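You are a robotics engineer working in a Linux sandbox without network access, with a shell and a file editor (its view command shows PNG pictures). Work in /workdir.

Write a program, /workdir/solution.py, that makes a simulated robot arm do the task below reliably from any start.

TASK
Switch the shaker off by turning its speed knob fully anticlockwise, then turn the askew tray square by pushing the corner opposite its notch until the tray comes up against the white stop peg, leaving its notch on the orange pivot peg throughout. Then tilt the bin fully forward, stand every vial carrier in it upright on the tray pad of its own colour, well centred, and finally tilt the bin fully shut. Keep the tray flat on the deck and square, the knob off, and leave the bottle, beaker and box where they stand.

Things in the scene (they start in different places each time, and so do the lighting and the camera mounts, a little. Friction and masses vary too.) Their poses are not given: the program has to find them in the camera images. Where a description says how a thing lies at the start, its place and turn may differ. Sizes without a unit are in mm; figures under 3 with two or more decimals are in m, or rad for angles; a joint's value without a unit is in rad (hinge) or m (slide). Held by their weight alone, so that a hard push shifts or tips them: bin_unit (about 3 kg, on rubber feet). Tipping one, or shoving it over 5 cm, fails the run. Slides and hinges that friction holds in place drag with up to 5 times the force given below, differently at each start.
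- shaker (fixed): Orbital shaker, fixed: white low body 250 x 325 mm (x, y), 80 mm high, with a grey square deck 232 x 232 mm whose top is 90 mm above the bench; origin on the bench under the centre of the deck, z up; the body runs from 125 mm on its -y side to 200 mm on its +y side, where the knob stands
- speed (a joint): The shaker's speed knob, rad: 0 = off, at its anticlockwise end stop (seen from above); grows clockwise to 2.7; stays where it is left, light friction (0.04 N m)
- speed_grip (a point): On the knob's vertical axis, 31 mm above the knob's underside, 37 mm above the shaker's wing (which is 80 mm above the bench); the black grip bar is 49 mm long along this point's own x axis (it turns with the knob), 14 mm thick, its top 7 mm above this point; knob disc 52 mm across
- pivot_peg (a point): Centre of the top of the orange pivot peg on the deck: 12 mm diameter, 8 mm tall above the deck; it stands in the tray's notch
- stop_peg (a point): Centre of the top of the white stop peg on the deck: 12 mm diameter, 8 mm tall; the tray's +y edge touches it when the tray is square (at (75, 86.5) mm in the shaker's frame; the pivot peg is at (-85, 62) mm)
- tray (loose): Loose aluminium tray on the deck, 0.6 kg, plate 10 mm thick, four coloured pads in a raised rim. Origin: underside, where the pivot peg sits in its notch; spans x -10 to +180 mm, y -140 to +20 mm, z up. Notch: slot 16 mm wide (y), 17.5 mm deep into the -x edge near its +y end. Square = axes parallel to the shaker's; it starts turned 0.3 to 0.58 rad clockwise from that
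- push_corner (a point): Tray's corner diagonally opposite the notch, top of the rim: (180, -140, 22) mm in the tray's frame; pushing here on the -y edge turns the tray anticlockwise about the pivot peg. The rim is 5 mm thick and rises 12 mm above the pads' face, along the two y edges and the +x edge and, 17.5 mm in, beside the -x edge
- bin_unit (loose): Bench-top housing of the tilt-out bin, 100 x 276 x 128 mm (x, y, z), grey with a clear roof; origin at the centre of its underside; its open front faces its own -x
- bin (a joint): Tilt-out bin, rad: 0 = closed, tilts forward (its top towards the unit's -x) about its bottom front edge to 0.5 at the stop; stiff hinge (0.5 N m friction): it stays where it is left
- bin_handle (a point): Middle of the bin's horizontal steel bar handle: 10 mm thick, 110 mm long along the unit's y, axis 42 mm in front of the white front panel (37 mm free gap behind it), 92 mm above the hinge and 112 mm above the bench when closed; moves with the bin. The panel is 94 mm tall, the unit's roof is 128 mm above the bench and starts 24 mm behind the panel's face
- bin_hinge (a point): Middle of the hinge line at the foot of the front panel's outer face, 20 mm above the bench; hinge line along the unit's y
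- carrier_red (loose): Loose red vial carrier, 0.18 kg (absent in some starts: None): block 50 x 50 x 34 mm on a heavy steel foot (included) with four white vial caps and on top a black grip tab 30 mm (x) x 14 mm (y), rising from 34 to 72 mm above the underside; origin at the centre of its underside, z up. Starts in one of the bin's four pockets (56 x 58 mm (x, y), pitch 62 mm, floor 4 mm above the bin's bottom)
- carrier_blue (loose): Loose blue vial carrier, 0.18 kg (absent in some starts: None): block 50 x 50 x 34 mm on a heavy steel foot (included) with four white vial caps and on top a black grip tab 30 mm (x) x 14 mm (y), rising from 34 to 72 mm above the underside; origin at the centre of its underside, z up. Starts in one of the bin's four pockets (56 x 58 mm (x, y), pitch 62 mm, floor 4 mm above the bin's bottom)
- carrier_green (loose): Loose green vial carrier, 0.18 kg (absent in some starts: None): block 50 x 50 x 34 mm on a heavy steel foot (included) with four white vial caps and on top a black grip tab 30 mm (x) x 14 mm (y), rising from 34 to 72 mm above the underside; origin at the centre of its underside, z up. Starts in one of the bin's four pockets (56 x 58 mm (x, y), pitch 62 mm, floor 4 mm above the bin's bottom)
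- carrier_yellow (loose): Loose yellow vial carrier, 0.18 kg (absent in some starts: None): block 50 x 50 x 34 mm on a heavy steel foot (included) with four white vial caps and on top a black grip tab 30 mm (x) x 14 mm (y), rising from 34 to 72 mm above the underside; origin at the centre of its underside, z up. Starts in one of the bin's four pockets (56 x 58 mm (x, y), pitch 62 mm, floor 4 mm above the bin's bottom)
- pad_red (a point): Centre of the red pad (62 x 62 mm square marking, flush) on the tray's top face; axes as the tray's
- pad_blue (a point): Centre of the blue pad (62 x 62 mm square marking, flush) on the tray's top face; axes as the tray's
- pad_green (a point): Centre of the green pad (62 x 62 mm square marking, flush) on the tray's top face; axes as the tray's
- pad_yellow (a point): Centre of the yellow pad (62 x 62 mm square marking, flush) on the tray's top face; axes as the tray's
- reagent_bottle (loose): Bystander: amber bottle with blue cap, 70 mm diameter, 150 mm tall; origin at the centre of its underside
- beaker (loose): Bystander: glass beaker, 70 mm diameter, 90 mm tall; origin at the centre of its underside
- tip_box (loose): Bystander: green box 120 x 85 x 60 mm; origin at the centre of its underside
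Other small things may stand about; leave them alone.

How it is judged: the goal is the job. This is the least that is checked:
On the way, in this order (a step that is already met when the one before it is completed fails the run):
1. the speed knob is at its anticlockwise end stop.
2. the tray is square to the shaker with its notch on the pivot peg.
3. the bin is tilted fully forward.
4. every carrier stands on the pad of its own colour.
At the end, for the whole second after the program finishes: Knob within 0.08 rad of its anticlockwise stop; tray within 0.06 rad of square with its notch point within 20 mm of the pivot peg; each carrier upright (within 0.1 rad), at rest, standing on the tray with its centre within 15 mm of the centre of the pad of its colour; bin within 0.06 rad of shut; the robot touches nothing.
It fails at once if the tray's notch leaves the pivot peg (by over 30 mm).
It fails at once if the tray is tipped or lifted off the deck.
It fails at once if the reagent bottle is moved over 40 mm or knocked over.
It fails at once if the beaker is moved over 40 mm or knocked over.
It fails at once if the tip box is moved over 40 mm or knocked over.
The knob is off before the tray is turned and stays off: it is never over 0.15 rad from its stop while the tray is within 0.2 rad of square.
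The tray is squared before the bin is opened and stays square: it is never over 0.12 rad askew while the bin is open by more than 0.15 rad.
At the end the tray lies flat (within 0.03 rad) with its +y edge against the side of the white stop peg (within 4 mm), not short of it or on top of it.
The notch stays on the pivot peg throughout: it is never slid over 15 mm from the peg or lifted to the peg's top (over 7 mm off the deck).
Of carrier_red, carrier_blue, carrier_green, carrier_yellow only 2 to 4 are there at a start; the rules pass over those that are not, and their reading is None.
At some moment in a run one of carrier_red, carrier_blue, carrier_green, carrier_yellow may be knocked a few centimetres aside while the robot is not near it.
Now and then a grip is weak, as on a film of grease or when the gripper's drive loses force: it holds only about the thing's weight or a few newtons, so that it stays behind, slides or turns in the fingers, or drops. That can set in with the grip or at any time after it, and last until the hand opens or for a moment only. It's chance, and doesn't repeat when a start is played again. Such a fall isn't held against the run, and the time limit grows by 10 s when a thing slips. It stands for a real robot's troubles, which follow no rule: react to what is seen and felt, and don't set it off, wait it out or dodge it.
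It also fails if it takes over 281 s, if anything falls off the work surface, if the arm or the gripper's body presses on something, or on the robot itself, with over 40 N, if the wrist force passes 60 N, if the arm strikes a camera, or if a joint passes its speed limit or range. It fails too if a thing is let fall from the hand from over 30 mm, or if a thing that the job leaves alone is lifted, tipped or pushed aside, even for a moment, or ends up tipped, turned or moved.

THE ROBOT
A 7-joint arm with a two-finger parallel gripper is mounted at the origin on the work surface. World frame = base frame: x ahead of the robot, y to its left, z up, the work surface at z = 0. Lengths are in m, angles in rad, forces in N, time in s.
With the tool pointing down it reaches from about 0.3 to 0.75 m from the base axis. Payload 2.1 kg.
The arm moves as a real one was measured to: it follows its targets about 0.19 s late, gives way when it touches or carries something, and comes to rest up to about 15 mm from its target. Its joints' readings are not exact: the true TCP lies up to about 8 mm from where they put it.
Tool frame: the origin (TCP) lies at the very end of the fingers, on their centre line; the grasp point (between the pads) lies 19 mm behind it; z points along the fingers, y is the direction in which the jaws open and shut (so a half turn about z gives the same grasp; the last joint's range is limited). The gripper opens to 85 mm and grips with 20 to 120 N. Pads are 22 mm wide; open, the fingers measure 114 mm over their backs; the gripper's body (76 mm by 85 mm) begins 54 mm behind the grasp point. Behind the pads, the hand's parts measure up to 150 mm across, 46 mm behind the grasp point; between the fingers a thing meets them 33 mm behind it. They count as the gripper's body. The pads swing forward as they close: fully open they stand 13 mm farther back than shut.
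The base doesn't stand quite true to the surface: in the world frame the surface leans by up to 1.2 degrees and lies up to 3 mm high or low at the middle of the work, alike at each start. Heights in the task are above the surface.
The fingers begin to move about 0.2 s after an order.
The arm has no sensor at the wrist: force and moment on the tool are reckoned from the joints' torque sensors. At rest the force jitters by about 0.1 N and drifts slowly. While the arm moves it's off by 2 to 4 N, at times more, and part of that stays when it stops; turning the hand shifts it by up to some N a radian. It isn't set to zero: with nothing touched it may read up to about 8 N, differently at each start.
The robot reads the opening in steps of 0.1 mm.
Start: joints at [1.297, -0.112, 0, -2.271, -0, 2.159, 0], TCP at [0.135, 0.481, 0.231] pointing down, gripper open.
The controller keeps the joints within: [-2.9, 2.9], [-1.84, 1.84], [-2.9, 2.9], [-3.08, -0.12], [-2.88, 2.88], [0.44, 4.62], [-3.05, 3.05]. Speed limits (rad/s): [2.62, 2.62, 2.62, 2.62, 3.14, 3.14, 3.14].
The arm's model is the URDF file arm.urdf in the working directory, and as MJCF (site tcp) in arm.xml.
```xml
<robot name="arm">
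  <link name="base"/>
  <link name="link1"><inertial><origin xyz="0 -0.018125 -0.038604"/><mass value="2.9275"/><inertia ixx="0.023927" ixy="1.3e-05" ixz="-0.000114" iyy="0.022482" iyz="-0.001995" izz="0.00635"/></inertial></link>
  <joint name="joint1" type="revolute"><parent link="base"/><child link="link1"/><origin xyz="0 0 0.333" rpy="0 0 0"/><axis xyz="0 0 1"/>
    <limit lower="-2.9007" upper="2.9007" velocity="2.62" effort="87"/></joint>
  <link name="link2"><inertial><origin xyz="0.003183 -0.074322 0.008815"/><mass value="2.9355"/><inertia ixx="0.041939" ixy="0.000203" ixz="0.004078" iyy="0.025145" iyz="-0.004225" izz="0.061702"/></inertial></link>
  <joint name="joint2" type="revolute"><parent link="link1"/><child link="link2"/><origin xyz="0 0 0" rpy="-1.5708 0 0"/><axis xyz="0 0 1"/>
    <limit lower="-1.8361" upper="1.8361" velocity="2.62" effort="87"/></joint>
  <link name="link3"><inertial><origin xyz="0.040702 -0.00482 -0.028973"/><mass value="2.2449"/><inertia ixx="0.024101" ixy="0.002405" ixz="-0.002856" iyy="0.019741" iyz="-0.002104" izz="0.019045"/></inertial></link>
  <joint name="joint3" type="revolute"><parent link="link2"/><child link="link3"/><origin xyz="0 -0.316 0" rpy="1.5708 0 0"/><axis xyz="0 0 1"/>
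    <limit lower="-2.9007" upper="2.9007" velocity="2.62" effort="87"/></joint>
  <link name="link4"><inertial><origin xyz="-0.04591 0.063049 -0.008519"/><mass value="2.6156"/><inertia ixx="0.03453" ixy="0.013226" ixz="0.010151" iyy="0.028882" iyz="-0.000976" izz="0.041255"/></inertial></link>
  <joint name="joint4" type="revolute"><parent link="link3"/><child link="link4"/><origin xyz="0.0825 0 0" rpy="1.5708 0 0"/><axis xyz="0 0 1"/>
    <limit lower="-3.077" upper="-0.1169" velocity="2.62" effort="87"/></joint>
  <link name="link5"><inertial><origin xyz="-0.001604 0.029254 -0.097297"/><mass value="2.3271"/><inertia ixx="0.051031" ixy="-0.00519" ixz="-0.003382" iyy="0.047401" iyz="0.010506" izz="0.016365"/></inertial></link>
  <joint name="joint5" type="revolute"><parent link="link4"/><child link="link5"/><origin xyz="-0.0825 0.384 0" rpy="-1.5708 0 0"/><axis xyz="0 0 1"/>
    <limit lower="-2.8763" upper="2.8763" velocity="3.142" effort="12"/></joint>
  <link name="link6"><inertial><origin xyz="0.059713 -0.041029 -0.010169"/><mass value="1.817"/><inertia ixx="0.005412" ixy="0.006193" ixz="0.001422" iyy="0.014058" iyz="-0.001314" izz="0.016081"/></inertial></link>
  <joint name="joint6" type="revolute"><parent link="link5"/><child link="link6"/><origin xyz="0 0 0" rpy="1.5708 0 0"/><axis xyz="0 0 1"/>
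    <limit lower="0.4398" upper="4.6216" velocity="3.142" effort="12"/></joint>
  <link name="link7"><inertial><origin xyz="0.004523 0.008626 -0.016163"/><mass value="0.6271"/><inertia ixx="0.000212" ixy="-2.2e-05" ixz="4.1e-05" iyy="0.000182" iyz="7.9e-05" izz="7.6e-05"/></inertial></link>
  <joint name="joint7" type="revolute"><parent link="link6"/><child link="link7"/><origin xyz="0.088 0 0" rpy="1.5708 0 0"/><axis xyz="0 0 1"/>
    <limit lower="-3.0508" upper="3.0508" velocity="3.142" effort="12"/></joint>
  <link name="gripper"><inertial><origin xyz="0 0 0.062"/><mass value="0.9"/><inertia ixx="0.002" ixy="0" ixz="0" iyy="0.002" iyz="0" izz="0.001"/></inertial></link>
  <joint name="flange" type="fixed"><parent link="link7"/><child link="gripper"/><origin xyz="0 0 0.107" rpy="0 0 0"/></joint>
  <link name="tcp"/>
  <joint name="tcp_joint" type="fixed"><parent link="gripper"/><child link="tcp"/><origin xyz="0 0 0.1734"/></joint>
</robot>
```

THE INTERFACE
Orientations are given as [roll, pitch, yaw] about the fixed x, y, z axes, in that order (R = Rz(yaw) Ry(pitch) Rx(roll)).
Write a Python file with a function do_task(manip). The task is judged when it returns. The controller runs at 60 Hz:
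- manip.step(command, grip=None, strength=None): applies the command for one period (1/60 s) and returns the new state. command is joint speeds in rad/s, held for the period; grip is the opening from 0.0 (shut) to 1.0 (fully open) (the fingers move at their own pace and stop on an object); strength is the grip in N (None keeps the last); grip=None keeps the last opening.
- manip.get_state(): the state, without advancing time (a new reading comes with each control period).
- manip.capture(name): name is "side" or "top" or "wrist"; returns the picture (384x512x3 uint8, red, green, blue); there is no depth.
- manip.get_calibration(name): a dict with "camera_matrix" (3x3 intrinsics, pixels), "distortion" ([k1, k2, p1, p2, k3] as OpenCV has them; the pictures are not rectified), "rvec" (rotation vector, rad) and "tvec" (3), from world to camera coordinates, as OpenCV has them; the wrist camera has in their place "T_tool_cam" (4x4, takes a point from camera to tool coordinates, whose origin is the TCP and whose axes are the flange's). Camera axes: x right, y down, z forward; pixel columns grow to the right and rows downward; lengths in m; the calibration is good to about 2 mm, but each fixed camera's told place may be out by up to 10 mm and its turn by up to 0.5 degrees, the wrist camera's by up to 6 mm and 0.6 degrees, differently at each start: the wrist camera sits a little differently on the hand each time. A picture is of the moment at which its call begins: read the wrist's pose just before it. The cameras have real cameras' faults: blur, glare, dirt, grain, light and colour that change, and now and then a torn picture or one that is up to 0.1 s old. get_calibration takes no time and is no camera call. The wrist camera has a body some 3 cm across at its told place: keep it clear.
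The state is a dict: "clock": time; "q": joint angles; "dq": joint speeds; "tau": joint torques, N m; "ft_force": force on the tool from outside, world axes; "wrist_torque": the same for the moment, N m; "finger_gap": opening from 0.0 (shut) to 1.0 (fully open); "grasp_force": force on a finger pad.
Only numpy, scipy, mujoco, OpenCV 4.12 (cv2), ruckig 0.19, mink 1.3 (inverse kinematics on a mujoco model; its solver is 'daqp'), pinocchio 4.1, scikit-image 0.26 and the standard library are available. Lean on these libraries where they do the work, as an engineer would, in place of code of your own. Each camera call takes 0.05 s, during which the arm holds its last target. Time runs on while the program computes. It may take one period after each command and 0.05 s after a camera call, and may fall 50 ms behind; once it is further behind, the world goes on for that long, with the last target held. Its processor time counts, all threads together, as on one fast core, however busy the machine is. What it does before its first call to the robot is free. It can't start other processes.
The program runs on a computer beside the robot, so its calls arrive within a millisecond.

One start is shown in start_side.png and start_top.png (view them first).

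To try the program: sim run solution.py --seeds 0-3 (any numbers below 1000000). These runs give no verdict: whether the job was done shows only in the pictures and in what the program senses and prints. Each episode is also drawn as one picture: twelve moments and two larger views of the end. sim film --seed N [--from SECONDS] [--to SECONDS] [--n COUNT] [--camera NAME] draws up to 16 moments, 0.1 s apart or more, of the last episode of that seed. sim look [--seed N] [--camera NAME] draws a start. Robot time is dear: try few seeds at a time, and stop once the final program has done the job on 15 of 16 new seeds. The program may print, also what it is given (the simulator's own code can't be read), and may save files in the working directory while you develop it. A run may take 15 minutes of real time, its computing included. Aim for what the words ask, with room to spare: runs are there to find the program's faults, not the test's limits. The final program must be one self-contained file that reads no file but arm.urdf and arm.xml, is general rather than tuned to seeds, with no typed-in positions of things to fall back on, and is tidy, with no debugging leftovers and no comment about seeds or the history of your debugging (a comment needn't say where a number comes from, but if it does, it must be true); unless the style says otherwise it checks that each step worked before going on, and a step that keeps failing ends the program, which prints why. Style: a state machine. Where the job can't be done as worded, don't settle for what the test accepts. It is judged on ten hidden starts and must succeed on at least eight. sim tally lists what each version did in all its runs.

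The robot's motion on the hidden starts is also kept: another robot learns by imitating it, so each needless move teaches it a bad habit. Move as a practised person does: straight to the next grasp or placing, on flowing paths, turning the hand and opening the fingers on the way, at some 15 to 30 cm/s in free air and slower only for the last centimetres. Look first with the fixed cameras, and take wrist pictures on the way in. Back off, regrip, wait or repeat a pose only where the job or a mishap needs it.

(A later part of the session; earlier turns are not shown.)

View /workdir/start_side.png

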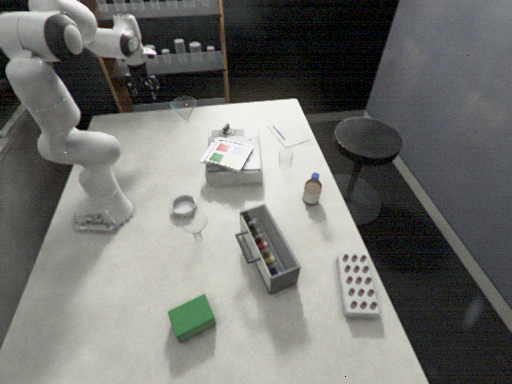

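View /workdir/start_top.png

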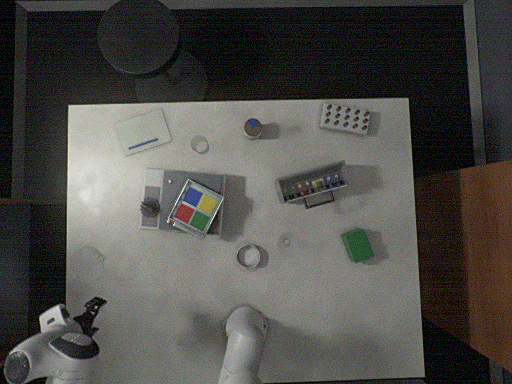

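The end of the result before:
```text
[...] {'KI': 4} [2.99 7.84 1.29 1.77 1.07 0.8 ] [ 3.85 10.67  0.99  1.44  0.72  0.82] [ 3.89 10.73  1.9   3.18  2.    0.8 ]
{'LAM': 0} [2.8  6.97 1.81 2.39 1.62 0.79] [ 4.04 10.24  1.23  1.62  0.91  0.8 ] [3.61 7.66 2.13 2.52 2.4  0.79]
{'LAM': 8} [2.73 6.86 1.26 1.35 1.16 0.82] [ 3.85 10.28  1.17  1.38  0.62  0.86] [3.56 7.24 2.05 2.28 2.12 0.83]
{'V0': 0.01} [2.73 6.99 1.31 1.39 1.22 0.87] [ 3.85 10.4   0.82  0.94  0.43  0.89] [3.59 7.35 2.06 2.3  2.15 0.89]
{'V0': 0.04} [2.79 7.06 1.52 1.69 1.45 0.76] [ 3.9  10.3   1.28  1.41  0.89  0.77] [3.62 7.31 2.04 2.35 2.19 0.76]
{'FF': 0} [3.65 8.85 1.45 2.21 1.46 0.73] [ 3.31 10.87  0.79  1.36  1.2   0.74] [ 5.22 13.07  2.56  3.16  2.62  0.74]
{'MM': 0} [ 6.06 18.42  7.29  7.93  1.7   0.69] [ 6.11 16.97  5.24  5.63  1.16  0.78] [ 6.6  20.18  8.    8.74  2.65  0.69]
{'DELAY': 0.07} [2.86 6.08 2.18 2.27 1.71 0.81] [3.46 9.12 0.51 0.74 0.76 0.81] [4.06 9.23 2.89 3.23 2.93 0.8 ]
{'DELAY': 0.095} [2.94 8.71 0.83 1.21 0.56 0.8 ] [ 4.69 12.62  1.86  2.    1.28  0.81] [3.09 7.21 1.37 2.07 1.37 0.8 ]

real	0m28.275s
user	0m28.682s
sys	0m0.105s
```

```bash
cd /workdir; cat > solution.py <<'E'
"""Switch the shaker off, square its tray, and move the vial carriers from the bin to their pads."""
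from collections import deque

import cv2
import mink
import mujoco
import numpy as np
import ruckig
from scipy.spatial.transform import Rotation

DT = 1 / 60
UP = np.array([0.0, 0.0, 1.0])


class Failure(Exception):
    """A step that cannot be completed; the text says why."""


# ------------------------------------------------------------------ geometry

def frame(xyz=(0, 0, 0), yaw=0.0, pitch=0.0, roll=0.0):
    """4x4 transform with R = Rz(yaw) Ry(pitch) Rx(roll)."""
    T = np.eye(4)
    T[:3, :3] = Rotation.from_euler("ZYX", [yaw, pitch, roll]).as_matrix()
    T[:3, 3] = xyz
    return T


def at(x=0.0, y=0.0, z=0.0, yaw=0.0, pitch=0.0):
    """frame() with the place in mm."""
    return frame(np.array([x, y, z]) / 1000, yaw, pitch)


def apply(T, points):
    return np.asarray(points) @ T[:3, :3].T + T[:3, 3]


def yaw_of(T):
    return np.arctan2(T[1, 0], T[0, 0])


def wrap(angle, period=2 * np.pi):
    return (angle + period / 2) % period - period / 2


def nudged(T, p):
    """T shifted and turned in its own axes by p = (x, y, z, yaw, pitch, roll)."""
    return T @ frame(p[:3], *p[3:6])


# A "hand" is the tool frame turned over, so that its z axis points up the fingers to the wrist.
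FLIP = frame(roll=np.pi)


def to_pose(hand, near_yaw):
    """(x, y, z, yaw, lean about world x, lean about world y): a form that can be interpolated."""
    axis = np.cross(UP, hand[:3, 2])
    lean = axis / np.sinc(np.arctan2(np.linalg.norm(axis), hand[2, 2]) / np.pi)
    yaw = yaw_of(Rotation.from_rotvec(-lean).as_matrix() @ hand[:3, :3])
    return np.r_[hand[:3, 3], near_yaw + wrap(yaw - near_yaw), lean[:2]]


def to_hand(pose):
    hand = frame(pose[:3], pose[3])
    hand[:3, :3] = Rotation.from_rotvec([pose[4], pose[5], 0]).as_matrix() @ hand[:3, :3]
    return hand


# ------------------------------------------------------------------ arm

class Stroke:
    """One jerk-limited movement along path(0..1). Strokes that overlap in time add up and so blend."""

    def __init__(self, path, length, speed, start):
        limits = ruckig.InputParameter(1)
        limits.current_position, limits.target_position = [0.0], [length]
        limits.max_velocity, limits.max_acceleration, limits.max_jerk = [speed], [0.7], [3.5]
        self.profile = ruckig.Trajectory(1)
        ruckig.Ruckig(1).calculate(limits, self.profile)
        self.path, self.length, self.start = path, length, start
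        self.end = start + self.profile.duration
        self.origin = path(0.0)

    def offset(self, t):
        done = self.profile.at_time(np.clip(t - self.start, 0, self.profile.duration))[0][0]
        return self.path(done / self.length) - self.origin


class Arm:
    """Plans the hand's motion, and leads the arm's soft, late servo so that it keeps to the plan."""

    # The servo as a spring and damper in the joints plus one at the tool, from logged motion.
    JOINT_STIFFNESS = np.diag([40.0, 30, 50, 25, 35, 25, 10])
    JOINT_DAMPING = np.diag([4.0, 6, 5, 5, 3, 2, 1])
    TOOL_STIFFNESS = np.repeat([350.0, 16.0], 3)
    TOOL_DAMPING = np.repeat([35.0, 2.2], 3)
    FRICTION = np.array([0.47, 0.75, 0.42, 0.47, 0.75, 0.68, 0.28])
    DELAY = 0.085
    YAW_CENTRE = 0.6    # hand yaws are taken within half a turn of this, which suits the last joint

    def __init__(self, manip):
        self.manip = manip
        self.model = mujoco.MjModel.from_xml_path("arm.xml")
        self.data = mujoco.MjData(self.model)
        self.ik = mink.Configuration(self.model)
        self.reach = mink.FrameTask("tcp", "site", 1.0, 1.0)
        self.elbow_up = mink.PostureTask(self.model, [0, 0, 0.02, 0, 0, 0, 0])
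        self.elbow_up.set_target(np.zeros(7))
        self.limits = [mink.ConfigurationLimit(self.model, min_distance_from_limits=0.1)]
        self.J = np.zeros((6, 7))
        self.read(manip.get_state())
        self.target = self.state["q"].copy()
        self.ik.update(self.target)
        self.base, self.strokes = to_pose(self.hand, self.YAW_CENTRE), []
        self.history = deque([(self.now - DT, self.target.copy())], 12)
        self.rate, self.accel, self.trim = np.zeros((3, 7))
        self.force, self.torque = self.state["ft_force"].copy(), self.state["wrist_torque"].copy()
        self.lag = np.zeros(3)
        self.yielding = False       # in contact: do not fight position errors
        self.push = np.zeros(3)     # force to exert on top of following the plan
        self.opening, self.strength = 85.0, 40.0

    def read(self, state):
        self.state, self.now = state, state["clock"]
        self.data.qpos[:] = state["q"]
        mujoco.mj_forward(self.model, self.data)
        mujoco.mj_jacSite(self.model, self.data, self.J[:3], self.J[3:], 0)
        tool = np.eye(4)
        tool[:3, :3], tool[:3, 3] = self.data.site_xmat[0].reshape(3, 3), self.data.site_xpos[0]
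        self.hand = tool @ FLIP
        self.velocity = self.J @ state["dq"]
        self.gap = 85 * state["finger_gap"]

    def planned(self, t=np.inf):
        return self.base + sum(stroke.offset(t) for stroke in self.strokes)

    @property
    def goal(self):
        return to_hand(self.planned())

    @property
    def time_left(self):
        return max([stroke.end - self.now for stroke in self.strokes], default=-np.inf)

    def go(self, hand, speed=0.28):
        """Add a straight stroke from the present goal to a new one."""
        move = to_pose(hand, self.YAW_CENTRE) - self.planned()
        length = max(np.linalg.norm(move[:3]), 0.15 * abs(move[3]), 0.25 * np.linalg.norm(move[4:]), 1e-5)
        self.strokes.append(Stroke(lambda s: s * move, length, speed, self.now))

    def follow(self, hand_at, start, stop, radius, speed):
        """Add a stroke along hand_at(angle); `radius` converts the angle to a length."""
        near = self.planned()[3]
        def path(s):
            return to_pose(hand_at(start + s * (stop - start)), near + s * turn)
        turn = 0.0
        for s in np.linspace(0, 1, 5):
            turn = path(s)[3] - near
        self.strokes.append(Stroke(path, abs(stop - start) * radius + 1e-5, speed, self.now))

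    def halt(self):
        self.base, self.strokes = self.planned(self.now), []

    def relax(self):
        """Stop, and take the load off whatever the hand presses on."""
        self.halt()
        self.go(self.hand)
        self.push = np.zeros(3)

    def step(self):
        self.read(self.manip.get_state())
        for stroke in [s for s in self.strokes if s.end < self.now - 1]:
            self.base = self.base + stroke.offset(np.inf)
            self.strokes.remove(stroke)
        self.reach.set_target(mink.SE3.from_matrix(to_hand(self.planned(self.now)) @ FLIP))
        for _ in range(2):
            velocity = mink.solve_ik(self.ik, [self.reach, self.elbow_up], DT, "daqp", 1e-4, limits=self.limits)
            self.ik.integrate_inplace(velocity, DT)
        q = self.ik.q
        then, before = self.history[-1]
        dt = self.now - then
        rate = (q - before) / dt
        self.accel = (self.accel + (rate - self.rate) / dt) / 2
        self.rate = rate
        self.history.append((self.now, q))
        times, past = zip(*self.history)
        due = [np.interp(self.now - self.DELAY, times, joint) for joint in np.transpose(past)]
        error = due - self.state["q"]
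        self.lag = self.J[:3] @ error
        if self.yielding:
            error = np.zeros(7)

        K = self.JOINT_STIFFNESS + self.J.T * self.TOOL_STIFFNESS @ self.J
        B = self.JOINT_DAMPING + self.J.T * self.TOOL_DAMPING @ self.J
        self.trim = np.clip(self.trim + 2.5 * min(dt, 0.1) * K @ error, -4, 4)
        inertia = np.zeros(7)
        mujoco.mj_mulM(self.model, self.data, inertia, self.accel)
        friction = self.FRICTION * np.tanh((rate + 7 * error) / 0.015)
        torque = inertia + B @ rate + friction + self.trim + self.J[:3].T @ self.push
        wanted = q + 0.4 * error + np.linalg.solve(K, torque)
        command = np.clip((wanted - self.target) / DT, rate - 0.7, rate + 0.7).clip(-2.5, 2.5)
        self.target += command * DT
        self.read(self.manip.step(command, self.opening / 85, self.strength))
        self.force += 0.25 * (self.state["ft_force"] - self.force)
        self.torque += 0.25 * (self.state["wrist_torque"] - self.torque)

    def run(self, early=-DELAY, until=None):
        """Carry on until `early` seconds before the plan ends; True if `until` stopped it first."""
        while self.time_left > early:
            self.step()
            if until and until():
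                return True
        return False

    def wait(self, seconds, until=None):
        end = self.now + seconds
        while self.now < end:
            self.step()
            if until and until():
                return True
        return False

    def grasp(self, strength):
        """Close the fingers; returns the gap in mm at which they stop."""
        self.opening, self.strength, self.yielding = 0.0, strength, True
        gaps = deque(maxlen=5)
        def stopped():
            gaps.append(self.gap)
            return len(gaps) == 5 and np.ptp(gaps) < 0.3
        self.wait(0.3)
        self.wait(1.2, stopped)
        return self.gap

    def release(self, opening):
        held = self.gap
        self.opening = opening
        self.wait(1.0, lambda: self.gap > min(held + 6, opening - 2))
        self.yielding = False

    def swing(self, hand_at, angle_now, direction, start, stop, radius, speed, margin, limit):
        """Drive something along an arc up to its end stop; returns the angle that was reached.

        The force along direction(angle) is raised as far as it takes to keep up with the plan, and
        the stop is felt as `margin` newtons more than it took to keep the thing moving.
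        """
        sign = np.sign(stop - start)
        self.yielding = True
        rest, effort, running = self.force.copy(), 0.0, []
        self.follow(hand_at, start, stop + sign * 0.004 / radius, radius, speed)
        while self.time_left > -2.0:
            self.step()
            angle = angle_now()
            to_go = sign * (stop - angle) * radius
            tangent = sign * (hand_at(angle + 0.01) - hand_at(angle))[:3, 3]
            tangent /= np.linalg.norm(tangent)
            along = direction(angle) / (direction(angle) @ tangent)
            effort = max(effort + 2000 * DT * (self.lag @ tangent), 0)
            self.push = effort * along
            felt = (rest - self.force) @ tangent
            moving = self.velocity[:3] @ tangent > 0.006
            if moving and to_go > 0.006:
                running.append(felt)
            drag = np.median(running[-25:]) if running else limit
            if np.linalg.norm(rest - self.force) > limit or to_go < -0.0035:
                break
            if to_go < 0.008 and not moving and felt > drag + margin:
                break
        self.relax()
        return angle


# ------------------------------------------------------------------ pictures

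class Camera:
    def __init__(self, manip, name):
        calibration = manip.get_calibration(name)
        self.manip, self.name = manip, name
        self.K = np.array(calibration["camera_matrix"])
        self.maps = cv2.initUndistortRectifyMap(
            self.K, np.array(calibration["distortion"]), None, self.K, (512, 384), cv2.CV_32FC1)
        if name == "wrist":
            self.mount = FLIP @ calibration["T_tool_cam"]
        else:
            view = frame(np.ravel(calibration["tvec"]))
            view[:3, :3] = Rotation.from_rotvec(np.ravel(calibration["rvec"])).as_matrix()
            self.mount = np.linalg.inv(view)

    def shoot(self, carrier=np.eye(4), count=1):
        """A picture, averaged over `count` exposures; `carrier` is the frame the camera is mounted in."""
        raw = np.mean([self.manip.capture(self.name) for _ in range(count)], axis=0, dtype=np.float32)
        rgb = cv2.remap(raw, *self.maps, cv2.INTER_LINEAR, borderMode=cv2.BORDER_REPLICATE)
        return Picture(rgb, self.K, carrier @ self.mount)


class Picture:
    """An undistorted, white-balanced picture, and the pose from which it was taken."""

    def __init__(self, rgb, K, pose):
        pixels = rgb[4::8, 4::8].reshape(-1, 3)
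        level = pixels.mean(1)
        white = np.median(pixels[level >= np.percentile(level, 65)], axis=0).clip(1)
        self.rgb = cv2.GaussianBlur(rgb, (0, 0), 0.7) / white
        self.K, self.pose, self.view = K, pose, np.linalg.inv(pose)
        self.clear = np.zeros(rgb.shape[:2], np.uint8)
        self.clear[5:-5, 5:-5] = 1

    def project(self, points):
        p = apply(self.view, points) @ self.K.T
        return p[..., :2] / p[..., 2:].clip(1e-3)

    def sample(self, uv):
        return cv2.remap(self.rgb, uv.astype(np.float32), None, cv2.INTER_LINEAR, borderMode=cv2.BORDER_REPLICATE)

    def hide(self, T, lo, hi):
        """Mark what lies behind the box lo..hi (mm, in frame T) as not seen."""
        corners = np.stack(np.meshgrid(*zip(lo, hi)), -1).reshape(-1, 3) / 1000
        hull = cv2.convexHull(self.project(apply(T, corners)).clip(-3000, 3000).astype(np.int32))
        cv2.fillConvexPoly(self.clear, hull, 0)

    def sees(self, uv):
        u, v = np.moveaxis(uv.clip(0, (511, 383)).astype(int), -1, 0)
        return self.clear[v, u] > 0

    def plan(self, T, size, cell):
        """The xy plane of frame T seen square on; pixel (column, row) is the point (x, y) / cell."""
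        H = self.K @ (self.view @ T)[:3, [0, 1, 3]] @ np.diag([cell, cell, 1])
        return cv2.warpPerspective(self.rgb, H, size, flags=cv2.INTER_LINEAR | cv2.WARP_INVERSE_MAP)


# An outline has one row per edge point: place (3), direction (3), look (3), and a radius that
# offsets it sideways. The `look` weights on red, green, blue give more on the left of the edge.
DARK, LIGHT = np.full(3, -1 / 3), np.full(3, 1 / 3)
TINT = {"red": np.array([1, -0.5, -0.5]), "blue": np.array([-0.6, -0.4, 1]),
        "green": np.array([-0.6, 1, -0.4]), "yellow": np.array([0.5, 0.5, -1])}


def line(a, b, look, n, radius=0.0):
    a, b = np.array(a) / 1000, np.array(b) / 1000
    points = a + (b - a) * ((np.arange(n) + 0.5) / n)[:, None]
    return np.c_[points, np.tile([*(b - a) / np.linalg.norm(b - a), *look, radius / 1000], (n, 1))]


def rectangle(x0, x1, y0, y1, z, look, n):
    corners = [(x0, y0, z), (x1, y0, z), (x1, y1, z), (x0, y1, z)]
    return np.vstack([line(corners[i - 1], corners[i], look, n) for i in range(4)])


def circle(x, y, z, radius, look, n):
    angle = np.arange(n) * 2 * np.pi / n
    cos, sin = np.cos(angle), np.sin(angle)
    points = np.c_[x + radius * cos, y + radius * sin, np.full(n, z)] / 1000
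    return np.c_[points, -sin, cos, np.zeros(n), np.tile([*look, 0], (n, 1))]


def rod(a, b, radius, look, n):
    return np.vstack([line(a, b, look, n, radius), line(b, a, look, n, radius)])


def mirrored(*outlines):
    """The outlines together with their mirror images in the xz plane."""
    half = np.vstack(outlines)
    return np.vstack([half, half * [1, -1, 1, -1, 1, -1, 1, 1, 1, 1]])


def moved(T, outline):
    return np.hstack([apply(T, outline[:, :3]), outline[:, 3:6] @ T[:3, :3].T, outline[:, 6:]])


def trace(pic, outline):
    """Pixels of an outline's points, and the edges' outward normals there."""
    uv = pic.project(outline[:, :3])
    along = pic.project(outline[:, :3] + 1e-4 * outline[:, 3:6]) - uv
    normal = along[:, ::-1] * (-1, 1) / (np.linalg.norm(along, axis=1, keepdims=True) + 1e-9)
    depth = apply(pic.view, outline[:, :3])[:, 2]
    return uv + normal * (outline[:, 9] * pic.K[0, 0] / depth)[:, None], normal


def contrast(pic, uv, normal, look, step):
    inner, outer = pic.sample(uv - step * normal), pic.sample(uv + step * normal)
    return np.einsum("...c,...c->...", inner - outer, look), (inner + outer) @ np.full(3, 1 / 6, np.float32)


def match(pic, uv, normal, look, step=2.0):
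    """For each row of pixels, how well the picture bears out edges there: about 0 to 1."""
    difference, level = contrast(pic, uv, normal, look, step)
    return (np.tanh(difference / (level + 0.1) / 0.3) * pic.sees(uv)).mean(-1)


def best_of(pic, model, candidates, step=2.0):
    """The candidate whose outline model(candidate) matches the picture best."""
    outlines = np.array([model(c) for c in candidates])
    uv, normal = (a.reshape(len(outlines), -1, 2) for a in trace(pic, np.vstack(outlines)))
    return candidates[match(pic, uv, normal, outlines[..., 6:9], step).argmax()]


def find_edges(pic, outline, reach):
    """The edge nearest each outline point, looked for along its normal, and the trust it deserves."""
    uv, normal = trace(pic, outline)
    k = np.arange(-reach - 1, reach + 2)
    c, level = contrast(pic, uv + k[:, None, None] * normal, normal, outline[:, 6:9], 1.0)
    c = c / (level.mean(0) + 0.1)
    peak = (c[1:-1] >= c[:-2]) & (c[1:-1] > c[2:])
    i = 1 + (np.sqrt(c[1:-1].clip(0)) * peak * np.exp(-0.5 * (k[1:-1, None] / reach) ** 2)).argmax(0)
    j = np.arange(len(uv))
    before, top, after = c[i - 1, j], c[i, j], c[i + 1, j]
    offset = k[i] + np.clip(0.5 * (after - before) / np.maximum(2 * top - before - after, 1e-6), -0.5, 0.5)
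    seen = pic.sees(uv)
    return uv + offset[:, None] * normal, normal, np.clip((top - 0.03) / 0.1, 0, 1) * peak[i - 1, j] * seen, seen


def fit(pic, model, spread, search=0, reaches=(6, 3, 2)):
    """Fit the outline model(p) to the picture, from p = 0 give or take `spread`.

    `search` is how many pixels the outline may have to be shifted first. Returns p and the share
    of the visible outline that found its edge.
    """
    spread = np.array(spread)
    z = np.zeros(len(spread))

    def solve(z, edges, normal, trust, tolerance):
        uv = trace(pic, model(z * spread))[0]
        J = np.stack([((trace(pic, model((z + step) * spread))[0] - uv) * normal).sum(1) / 1e-3
                      for step in 1e-3 * np.eye(len(z))], 1)
        wanted = ((edges - uv) * normal).sum(1) + J @ z
        for _ in range(6):
            weight = trust / (1 + ((wanted - J @ z) / tolerance) ** 2)
            z = np.linalg.solve(J.T @ (weight[:, None] * J) + 2 * np.eye(len(z)), J.T @ (weight * wanted))
        return z, wanted - J @ z

    if search:
        outline = model(z)
        uv, normal = trace(pic, outline)
        k = np.arange(-search, search + 1, 2.5)
        shifts = np.stack(np.meshgrid(k, k), -1).reshape(-1, 1, 2)
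        shift = shifts[match(pic, uv + shifts, normal, outline[:, 6:9]).argmax()]
        z, _ = solve(z, uv + shift, normal, pic.sees(uv + shift) * 1.0, np.inf)
    for reach in reaches:
        edges, normal, trust, seen = find_edges(pic, model(z * spread), reach)
        z, miss = solve(z, edges, normal, trust, reach / 3)
    return z * spread, (trust * (abs(miss) < 1.2)).sum() / max(seen.sum(), len(seen) / 5)


# ------------------------------------------------------------------ the things, in their own frames (mm)

FINGERS = moved(FLIP, mirrored(
    line((8, 42.5, -14), (-8, 42.5, -14), DARK, 8),
    line((11.5, 42.5, -33), (11.5, 42.5, -17), DARK, 8),
    line((-10.3, 43, -17.3), (-10.3, 48, -17.3), DARK, 6),
    line((-10.3, 44.2, -49), (-10.3, 44.2, -19), LIGHT, 10),
    line((-10.3, 49.6, -27), (-10.3, 49.6, -49), LIGHT, 8),
    line((-10.3, 49, -51.9), (-10.3, 45, -51.9), LIGHT, 4)))

PIVOT = at(-85, 62, 90)
KNOB = at(-36, 156, 124)        # top of the grip bar
KNOB_OFF = np.pi / 2 + 1.35     # where the pointer stands when off, in the shaker's frame
SHAKER = np.vstack([
    circle(-85, 62, 98, 6, np.array([1, 0, -1]), 10), circle(75, 86.5, 98, 6, LIGHT, 16),
    circle(-36, 156, 85, 37.7, DARK, 30),
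    line((110, 116, 90), (10, 116, 90), DARK, 8),
    line((-110, 184, 80), (-110, 127, 80), DARK, 6), line((-80, 185.5, 80), (-108, 185.5, 80), DARK, 4),
    line((-108, 126, 80), (-75, 126, 80), DARK, 4)])
POINTER = np.vstack([rod((5, 0, 0), (23, 0, 0), 1.5, LIGHT, 8), line((4, 1, 0), (4, -1, 0), LIGHT, 2)])

PAD = {"red": (54, -27), "blue": (126, -27), "green": (54, -93), "yellow": (126, -93)}
PADS = np.vstack([rectangle(x - 31, x + 31, y - 31, y + 31, 10, TINT[c], 6) for c, (x, y) in PAD.items()])

# The bin's frame has its origin at the middle of the hinge.
BIN_OPEN = 0.5
HANDLE = at(-42, 0, 92)
BIN = np.vstack([
    rod((-42, -52, 92), (-42, 52, 92), 5, DARK, 16),
    mirrored(rod((-36, 55, 92), (-4, 55, 92), 5, DARK, 7), line((5, 0, 94), (5, 126, 94), LIGHT, 12),
             line((0, 130, 90), (0, 130, 10), LIGHT, 6))])
POCKETS = [at(33, y, 4) for y in (93, 31, -31, -93)]


def tilted(hinge, angle):
    return hinge @ frame(pitch=-angle)


def hide_hand(pic, hand, gap):
    for side in (-1, 1):
        inner = side * (gap / 2 - 2)
        pic.hide(hand, (-12, inner, 13 * (gap / 85) ** 2), (12, inner + side * 16, 50))
        pic.hide(hand, (-20, inner, 42), (20, side * 72, 70))
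    pic.hide(hand, (-30, -45, 60), (30, 45, 70))


def search_tray(pic):
    """The tray's frame, from the four pads in a picture from above."""
    cell, corner = 0.004, frame((0.2, -0.6, 0.1))
    plan = pic.plan(corner, (160, 300), cell)
    shade = plan.mean(2) + 0.1
    tints = {c: cv2.blur(np.clip(plan @ TINT[c].astype(np.float32) / shade, 0, 0.3), (13, 13)) for c in PAD}
    best = -1, None
    for yaw in np.arange(-np.pi, np.pi, 0.1):
        score = 0
        for colour, (x, y) in PAD.items():
            shift = np.c_[np.eye(2), -(frame(yaw=yaw) @ at(x, y))[:2, 3] / cell]
            score = score + np.sqrt(cv2.warpAffine(tints[colour], shift, (160, 300)).clip(0))
        _, top, _, (u, v) = cv2.minMaxLoc(score)
        if top > best[0]:
            best = top, corner @ frame((u * cell, v * cell, -0.01), yaw)
    return best[1]


def search_bin(pic):
    """The hinge's frame, from the dark U of the shut bin's handle in a picture from above."""
    cell, corner = 0.003, frame((0.25, -0.6, 0.112))
    plan = np.log(pic.plan(corner, (190, 380), cell).mean(2) + 0.05)
    u, v = np.meshgrid(*[np.arange(-25, 26) * cell * 1000] * 2)
    found = []
    for yaw in np.arange(-1.3, 1.3, 0.08):
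        x, y = u * np.cos(yaw) + v * np.sin(yaw), abs(v * np.cos(yaw) - u * np.sin(yaw))
        distance = np.minimum(np.hypot(x, (y - 55).clip(0)), np.hypot(y - 55, (abs(x - 16) - 16).clip(0)))
        on, beside = np.exp(-(distance / 4) ** 2), np.exp(-((distance - 12) / 4) ** 2) * (x < 30)
        _, top, _, (i, j) = cv2.minMaxLoc(cv2.filter2D(plan, -1, beside / beside.sum() - on / on.sum()))
        found.append((top, corner @ frame((i * cell, j * cell, 0), yaw) @ np.linalg.inv(HANDLE)))
    found.sort(key=lambda item: -item[0])
    return best_of(pic, lambda hinge: moved(hinge, BIN), [hinge for _, hinge in found[:8]], 1.0)


def fit_flat(pic, T, outline, reaches=(3, 2, 2)):
    """Fit place and yaw of a thing whose height is known; returns its frame and the fit's quality."""
    def placed(p):
        return T @ frame((p[0], p[1], 0), p[2])
    p, quality = fit(pic, lambda p: moved(placed(p), outline), [0.01, 0.01, 0.1], reaches=reaches)
    return placed(p), quality


# ------------------------------------------------------------------ the job

class Job:
    """A state machine: each state is a method that does one step, checks it and returns the next."""

    def __init__(self, manip):
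        self.top, self.wrist = Camera(manip, "top"), Camera(manip, "wrist")
        self.arm = Arm(manip)
        self.tries = {}

    def run(self):
        state = self.survey
        while state:
            state = state()

    def retry(self, state, why, limit=3):
        self.tries[why] = self.tries.get(why, 0) + 1
        if self.tries[why] > limit:
            raise Failure(why)
        print(f"{why}; trying again")
        return state

    def glance(self):
        """A wrist picture, with the hand masked out."""
        arm = self.arm
        arm.read(arm.manip.get_state())
        pic = self.wrist.shoot(arm.hand)
        hide_hand(pic, arm.hand, arm.gap)
        return pic

    def sight(self, measure, what):
        """Measure in wrist pictures, without stopping, until two agree on the place of the thing.

        measure(picture) returns (frame, quality, ...). Agreement weeds out torn and stale pictures.
        """
        results = []
        for _ in range(10):
            result = measure(self.glance())
            self.arm.wait(0.06)
            if result[1] < 0.4:
                continue
            if any(np.linalg.norm((result[0] - other[0])[:3, 3]) < 0.002 for other in results):
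                return result
            results.append(result)
        raise Failure(f"cannot make out {what}")

    def approach(self, hand, height, drift):
        """Travel to `height` mm up the fingers' axis from `hand`, and go on slowly for `drift` mm."""
        self.arm.go(hand @ at(z=height))
        self.arm.run(0.3)
        self.arm.go(hand @ at(z=height - drift), 0.05)
        self.arm.wait(0.25)

    # -------------------------------------------------------------- survey

    def survey(self):
        pic = self.wrist.shoot(count=2)
        offset, quality = fit(pic, lambda p: moved(frame(p), FINGERS), [0.006] * 3, search=25)
        if quality < 0.4:
            return self.retry(self.survey, "the wrist camera does not show the fingertips")
        self.wrist.mount = frame(-offset) @ self.wrist.mount

        pic = self.top.shoot(count=2)
        self.tray, tray_quality = fit_flat(pic, search_tray(pic), PADS)
        self.hinge, bin_quality = fit_flat(pic, search_bin(pic), BIN)
        if min(tray_quality, bin_quality) < 0.35:
            return self.retry(self.survey, "the top camera does not show the tray and the bin")
        shakers = [self.tray @ frame(yaw=askew) @ np.linalg.inv(PIVOT) for askew in np.arange(0.25, 0.64, 0.015)]
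        self.shaker, _ = fit_flat(pic, best_of(pic, lambda T: moved(T, SHAKER), shakers, 1.0), SHAKER)
        self.speed = 1.35
        return self.reach_knob

    # -------------------------------------------------------------- knob

    def knob_hand(self, speed):
        return self.shaker @ KNOB @ at(z=-16, yaw=KNOB_OFF - speed)

    def measure_shaker(self, pic):
        tray = np.linalg.inv(self.shaker) @ self.tray
        def frames(p):
            shaker = nudged(self.shaker @ KNOB, p) @ np.linalg.inv(KNOB)
            return shaker, shaker @ tray @ frame((p[6], p[7], 0), p[8])
        def model(p):
            shaker, tray = frames(p)
            return np.vstack([moved(shaker, SHAKER), moved(tray, PADS)])
        p, quality = fit(pic, model, [0.015, 0.015, 0.008, 0.03, 0.01, 0.01, 0.002, 0.002, 0.03], search=30)
        shaker, seen_tray = frames(p)
        return shaker @ KNOB, quality, seen_tray, self.measure_speed(pic, shaker @ KNOB)

    @staticmethod
    def measure_speed(pic, knob):
        def pointer(speed, shift=(0, 0)):
            return moved(knob @ frame((*shift, 0), KNOB_OFF - speed), POINTER)
        speed = best_of(pic, pointer, np.arange(-0.2, 2.9, 0.06))
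        p, quality = fit(pic, lambda p: pointer(speed + p[0], p[1:]), [0.1, 0.001, 0.001], reaches=(3, 2))
        return speed + p[0] if quality > 0.4 else None

    def reach_knob(self):
        arm = self.arm
        arm.opening = 50
        self.approach(self.knob_hand(self.speed), 100, 35)
        knob, _, tray, speed = self.sight(self.measure_shaker, "the shaker")
        shaker = knob @ np.linalg.inv(KNOB)
        # What the wrist camera finds here also tells how far the top camera is out.
        correction = frame((shaker - self.shaker)[:3, 3])
        self.top.mount, self.hinge = correction @ self.top.mount, correction @ self.hinge
        self.shaker, self.tray = shaker, tray
        if speed is None:
            return self.retry(self.reach_knob, "the knob's pointer cannot be seen")
        self.speed = speed
        arm.go(self.knob_hand(speed) @ at(z=25), 0.2)
        arm.run(0.35)
        arm.go(self.knob_hand(speed), 0.08)
        arm.run(0.1)
        return self.turn_knob

    def turn_knob(self):
        arm = self.arm
        gap = arm.grasp(40)
        if not 10 < gap < 19:
            arm.release(50)
            return self.retry(self.reach_knob, "the fingers missed the knob's bar")
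        rest = arm.torque[2]
        arm.follow(self.knob_hand, self.speed, 0.1, 0.15, 0.24)
        arm.run(0.3)
        arm.follow(self.knob_hand, 0.1, -0.15, 0.15, 0.045)
        stopped = arm.run(-0.3, lambda: rest - arm.torque[2] > 0.7)
        arm.relax()
        arm.release(50)
        arm.go(self.knob_hand(0) @ at(z=60), 0.2)
        arm.run(0.15)
        speed = self.measure_speed(self.glance(), self.shaker @ KNOB)
        print('knob', gap, stopped, speed)
        return self.push_tray

    # -------------------------------------------------------------- tray

    def push_tray(self):
        arm = self.arm
        square = self.shaker @ PIVOT
        askew = yaw_of(np.linalg.inv(square) @ self.tray)
        def pushing(angle):
            # The fingers creep towards the pivot, so that their friction keeps the notch on its peg.
            return square @ frame(yaw=angle) @ at(162 - 14 * angle, -151, 9, yaw=np.pi / 2)
        def angle_now():
            x, y = (np.linalg.inv(square) @ arm.hand)[:2, 3]
            return np.arctan2(y, x) + np.arcsin(0.151 / np.hypot(x, y))
        arm.opening, arm.strength = 0, 80
        start = askew - 0.08
        arm.go(pushing(start) @ at(z=65))
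        arm.run(0.45)
        arm.go(pushing(start), 0.15)
        arm.run(0.05)
        reached = arm.swing(pushing, angle_now, lambda a: pushing(a)[:3, 0], start, 0.0, 0.17, 0.07, 5, 20)
        print('tray', askew, reached)
        self.tray = square
        arm.go(arm.goal @ at(x=-8), 0.1)
        arm.wait(0.2)
        arm.yielding = False
        arm.go(arm.goal @ at(z=85), 0.25)
        arm.run(0.4)
        return self.open_bin

    # -------------------------------------------------------------- bin

    def handle_hand(self, angle):
        return tilted(self.hinge, angle) @ HANDLE @ at(z=-15, yaw=np.pi / 2)

    def measure_bin(self, pic, angle):
        guess = tilted(self.hinge, angle) @ HANDLE
        def handle(p):
            return nudged(guess, p)
        p, quality = fit(pic, lambda p: moved(handle(p) @ np.linalg.inv(HANDLE), BIN),
                         [0.012, 0.012, 0.006, 0.04, 0.01, 0.01], search=25)
        return handle(p), quality

    def bin_angle(self):
        x, _, z = (np.linalg.inv(self.hinge) @ self.arm.hand @ at(z=15))[:3, 3]
        return np.arctan2(-x, z) - np.arctan2(42, 92)

    def open_bin(self):
        arm = self.arm
        arm.opening = 30
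        self.approach(self.handle_hand(0) @ at(x=15), 100, 35)
        self.hinge = self.sight(lambda pic: self.measure_bin(pic, 0), "the bin")[0] @ np.linalg.inv(HANDLE)
        self.top.shoot()
        arm.go(self.handle_hand(0) @ at(z=30), 0.15)
        arm.run(0.35)
        arm.go(self.handle_hand(0), 0.08)
        arm.run(0.05)
        gap = arm.grasp(40)
        def direction(angle):
            return tilted(self.hinge, angle)[:3, :3] @ (-0.91, 0, -0.415)
        reached = arm.swing(self.handle_hand, self.bin_angle, direction, 0, BIN_OPEN, 0.101, 0.04, 4, 35)
        print('bin', gap, reached)
        arm.release(30)
        arm.go(arm.goal @ at(z=70), 0.2)
        arm.run(0.3)
        return self.pick

    def pick(self):
        arm = self.arm
        for pocket in POCKETS:
            hand = tilted(self.hinge, BIN_OPEN) @ pocket @ at(z=48)
            self.approach(hand, 110, 35)
            self.glance(); arm.run(-.2); self.glance()
        print(self.measure_bin(self.glance(), BIN_OPEN)[0] @ np.linalg.inv(tilted(self.hinge, BIN_OPEN) @ HANDLE))
        arm.go(hand, .08); arm.run(); self.glance()
        print('gap', arm.grasp(60)); self.glance()
        arm.go(hand @ at(z=110), .15); arm.wait(.3); arm.yielding = False; arm.run(); self.glance()
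        hand = self.tray @ at(*PAD['red'], 58)
        arm.go(arm.goal + np.outer([0,0,.05,0],[0,0,0,1])); arm.run(.3)
        self.approach(hand, 85, 35); self.glance(); arm.run(); self.glance()
        rest = arm.force[2]
        arm.go(hand @ at(z=8), .1); arm.run(.2); arm.go(hand @ at(z=-10), .025)
        print(arm.run(-.3, lambda: arm.force[2] - rest > 5), (np.linalg.inv(hand) @ arm.hand)[:3, 3]); arm.relax(); self.glance()
        arm.release(32); arm.go(hand @ at(z=50), .15); arm.run(); self.glance(); arm.go(hand @ at(z=110), .15); arm.run(); self.glance()
        arm.opening = 30
        self.approach(self.handle_hand(BIN_OPEN) @ at(x=15), 100, 35); self.glance(); self.top.shoot()
        arm.go(self.handle_hand(BIN_OPEN), 0.08); arm.run(); arm.grasp(40)
        print('shut', arm.swing(self.handle_hand, self.bin_angle, lambda a: self.hinge[:3, 0], BIN_OPEN, 0, 0.101, 0.04, 4, 35))
        arm.release(30)
        arm.go(arm.goal @ at(z=90), 0.2); arm.run(); self.glance()


def do_task(manip):
    try:
        Job(manip).run()
    except Failure as failure:
        print(f"Stopped: {failure}")
E
cat > dev/rec.py <<'E'
import sys, pickle, traceback, numpy as np
sys.path.insert(0,'.'); sys.dont_write_bytecode=True
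import solution as S
np.set_printoptions(precision=4,suppress=True,linewidth=200)
def do_task(m, patch=None):
    log=[];pics=[];fits=[];J=[]
    st=S.Arm.step
    def step(a):
        st(a); s=a.state
        f=sys._getframe(1); names=[]
        while f and f.f_code.co_name!='do_task': names.append(f.f_code.co_name); f=f.f_back
        log.append(dict(s,hand=a.hand,lag=a.lag,push=a.push,force=a.force.copy(),torque=a.torque.copy(),target=a.target.copy(),trim=a.trim,vel=a.velocity,where='/'.join(names[-2::-1])))
    S.Arm.step=step
    sh=S.Camera.shoot
    def shoot(c,*a,**k):
        t=m.get_state()['clock']; p=sh(c,*a,**k); p.t=t; p.name=c.name; pics.append(p); return p
    S.Camera.shoot=shoot
    ft=S.fit
    def fit(pic,model,*a,**k):
        p,q=ft(pic,model,*a,**k); fits.append((pics.index(pic),sys._getframe(1).f_code.co_name,p,q,model(p))); return p,q
    S.fit=fit
    ini=S.Job.__init__
    def init(j,mm): ini(j,mm); J.append(j)
    S.Job.__init__=init
    import builtins
    S.print=lambda *a:builtins.print('[%.1f]'%m.get_state()['clock'],*a)
    if patch: patch(S)
    try: S.do_task(m)
    except Exception: traceback.print_exc(file=sys.stdout)
    tag='%06d'%(abs(m.get_calibration('top')['rvec'][2])*1e8%1e6); print('TAG',tag)
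    for p in pics: p.rgb=p.rgb.astype(np.float16)
    pickle.dump(dict(log=log,pics=pics,fits=fits,job={k:v for k,v in J[0].__dict__.items() if isinstance(v,(np.ndarray,float,dict,list))},mount=J[0].wrist.mount),open('data/t_%s.pkl'%tag,'wb'))
E
cat > dev/run.sh <<'E'
#!/bin/bash
cd /workdir; sim run ${2:-dev/rec.py} --seeds $1 > /tmp/o.txt; grep -v TAG /tmp/o.txt; awk '/^seed/{s=$2; sub(":","",s)} /TAG/{print "mv data/t_"$2".pkl data/run_"s".pkl"}' /tmp/o.txt | sh
E
chmod +x dev/run.sh
cat > dev/show.py <<'E'
import sys; sys.path.insert(0,'/workdir'); sys.dont_write_bytecode=True
from solution import *
import pickle,time
np.set_printoptions(precision=3,suppress=True,linewidth=200)
def show(pic,outline=None,box=(0,0,512,384),k=1,gamma=.7,text='',mask=True):
    u0,v0,u1,v1=[int(b) for b in box]; im=np.ascontiguousarray((np.clip(pic.rgb/1.2,0,1)**gamma*255).astype(np.uint8)[...,::-1])
    if mask: cv2.drawContours(im,cv2.findContours(pic.clear,cv2.RETR_LIST,cv2.CHAIN_APPROX_SIMPLE)[0],-1,(0,140,255),1)
    c=cv2.getRectSubPix(im,(u1-u0,v1-v0),((u0+u1-1)/2,(v0+v1-1)/2))
    c=cv2.resize(c,None,fx=k,fy=k,interpolation=cv2.INTER_CUBIC)
    if outline is not None:
        uv,n=trace(pic,outline); t,_,w,seen=find_edges(pic,outline,2)
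        for p,m,ww,s in zip(uv,n,w,seen):
            p=(p.clip(-999,999)-[u0,v0]+.5)*k-.5; d=m[::-1]*[1,-1]*2
            cv2.line(c,((p-d)*16).astype(int),((p+d)*16).astype(int),(0,255,0) if ww>.5 else (255,0,255) if s else (255,200,0),1,cv2.LINE_AA,4)
    cv2.putText(c,text,(3,14),0,.5,(0,0,255),1)
    return c
def grid(o,n,f='/tmp/a.png'):
    o=list(o)+[np.zeros_like(o[0])]*(-len(o)%n); cv2.imwrite(f,np.vstack([np.hstack(o[i:i+n]) for i in range(0,len(o),n)]))
def load(s):
    d=pickle.load(open(f'/workdir/data/run_{s}.pkl','rb'))
    for p in d['pics']: p.rgb=p.rgb.astype(np.float32)
    return d
def shown(d,i,**k):
    F=[f for f in d['fits'] if f[0]==i]; p=d['pics'][i]
    return show(p,np.vstack([f[4] for f in F]) if F else None,text='%d t=%.1f '%(i,p.t)+' '.join('%.2f'%f[3] for f in F[:8]),**k)
class Fake:
    def __init__(s,d): s.d=d; s.i=0
    def get_calibration(s,n): return s.d[n+'_cal']
    def capture(s,n): s.i+=1; return s.d[n][s.i%3]
    def get_state(s): return s.d['state']
if __name__=='__main__':
    d=load(sys.argv[1]); a,b=(int(x) for x in sys.argv[2:4]); n=int(sys.argv[4]) if len(sys.argv)>4 else 4
    grid([shown(d,i,k=3.8/n) for i in range(a,min(b,len(d['pics'])))],n); print(len(d['pics']))
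E
cat > dev/tsurvey.py <<'E'
from show import *
import solution as S
o=[]
for s in range(24):
    d=pickle.load(open(f'data/start_{s}.pkl','rb')); j=Job(Fake(d)); Q=[]
    def f2(*a,**k): r=fit(*a,**k); Q.append(r[1]); return r
    S.fit=f2; t=time.process_time(); j.survey(); t=time.process_time()-t
    pic=j.top.shoot(count=2); sp=j.measure_speed(pic,j.shaker@KNOB)
    print(s,np.array(Q),'%.2f s'%t,j.shaker[:2,3],'%.3f askew %.3f'%(yaw_of(j.shaker),yaw_of(j.shaker)-yaw_of(j.tray)),j.hinge[:2,3],'%.2f'%yaw_of(j.hinge),sp)
    o.append(show(pic,np.vstack([moved(j.shaker,SHAKER),moved(j.tray,PADS),moved(j.hinge,BIN)]),(120,140,380,250),2.4))
grid(o,3)
E
python dev/tsurvey.py
```

View /tmp/a.png

```text
0 [0.83  0.996 0.938 0.965 1.   ] 0.23 s [0.522 0.219] -0.157 askew 0.374 [ 0.515 -0.232] 0.17 1.4707933804021451
1 [1.    1.    0.372 0.987 0.497] 0.26 s [0.503 0.267] 0.119 askew 0.452 [ 0.616 -0.193] -0.38 1.6114547850657421
2 [0.864 1.    0.979 0.949 0.369] 0.25 s [0.501 0.223] -0.134 askew 0.554 [ 0.576 -0.147] 0.23 None
3 [0.844 1.    0.89  0.987 0.597] 0.24 s [0.484 0.209] 0.013 askew 0.527 [ 0.543 -0.334] -0.14 1.4881601720231723
4 [0.91  1.    0.957 0.921 0.076] 0.23 s [0.533 0.232] -0.140 askew 0.525 [ 0.578 -0.118] -0.24 None
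the top camera does not show the tray and the bin; trying again
Traceback (most recent call last):
  File "/workdir/dev/tsurvey.py", line 8, in <module>
    pic=j.top.shoot(count=2); sp=j.measure_speed(pic,j.shaker@KNOB)
                                                     ^^^^^^^^
AttributeError: 'Job' object has no attribute 'shaker'
```

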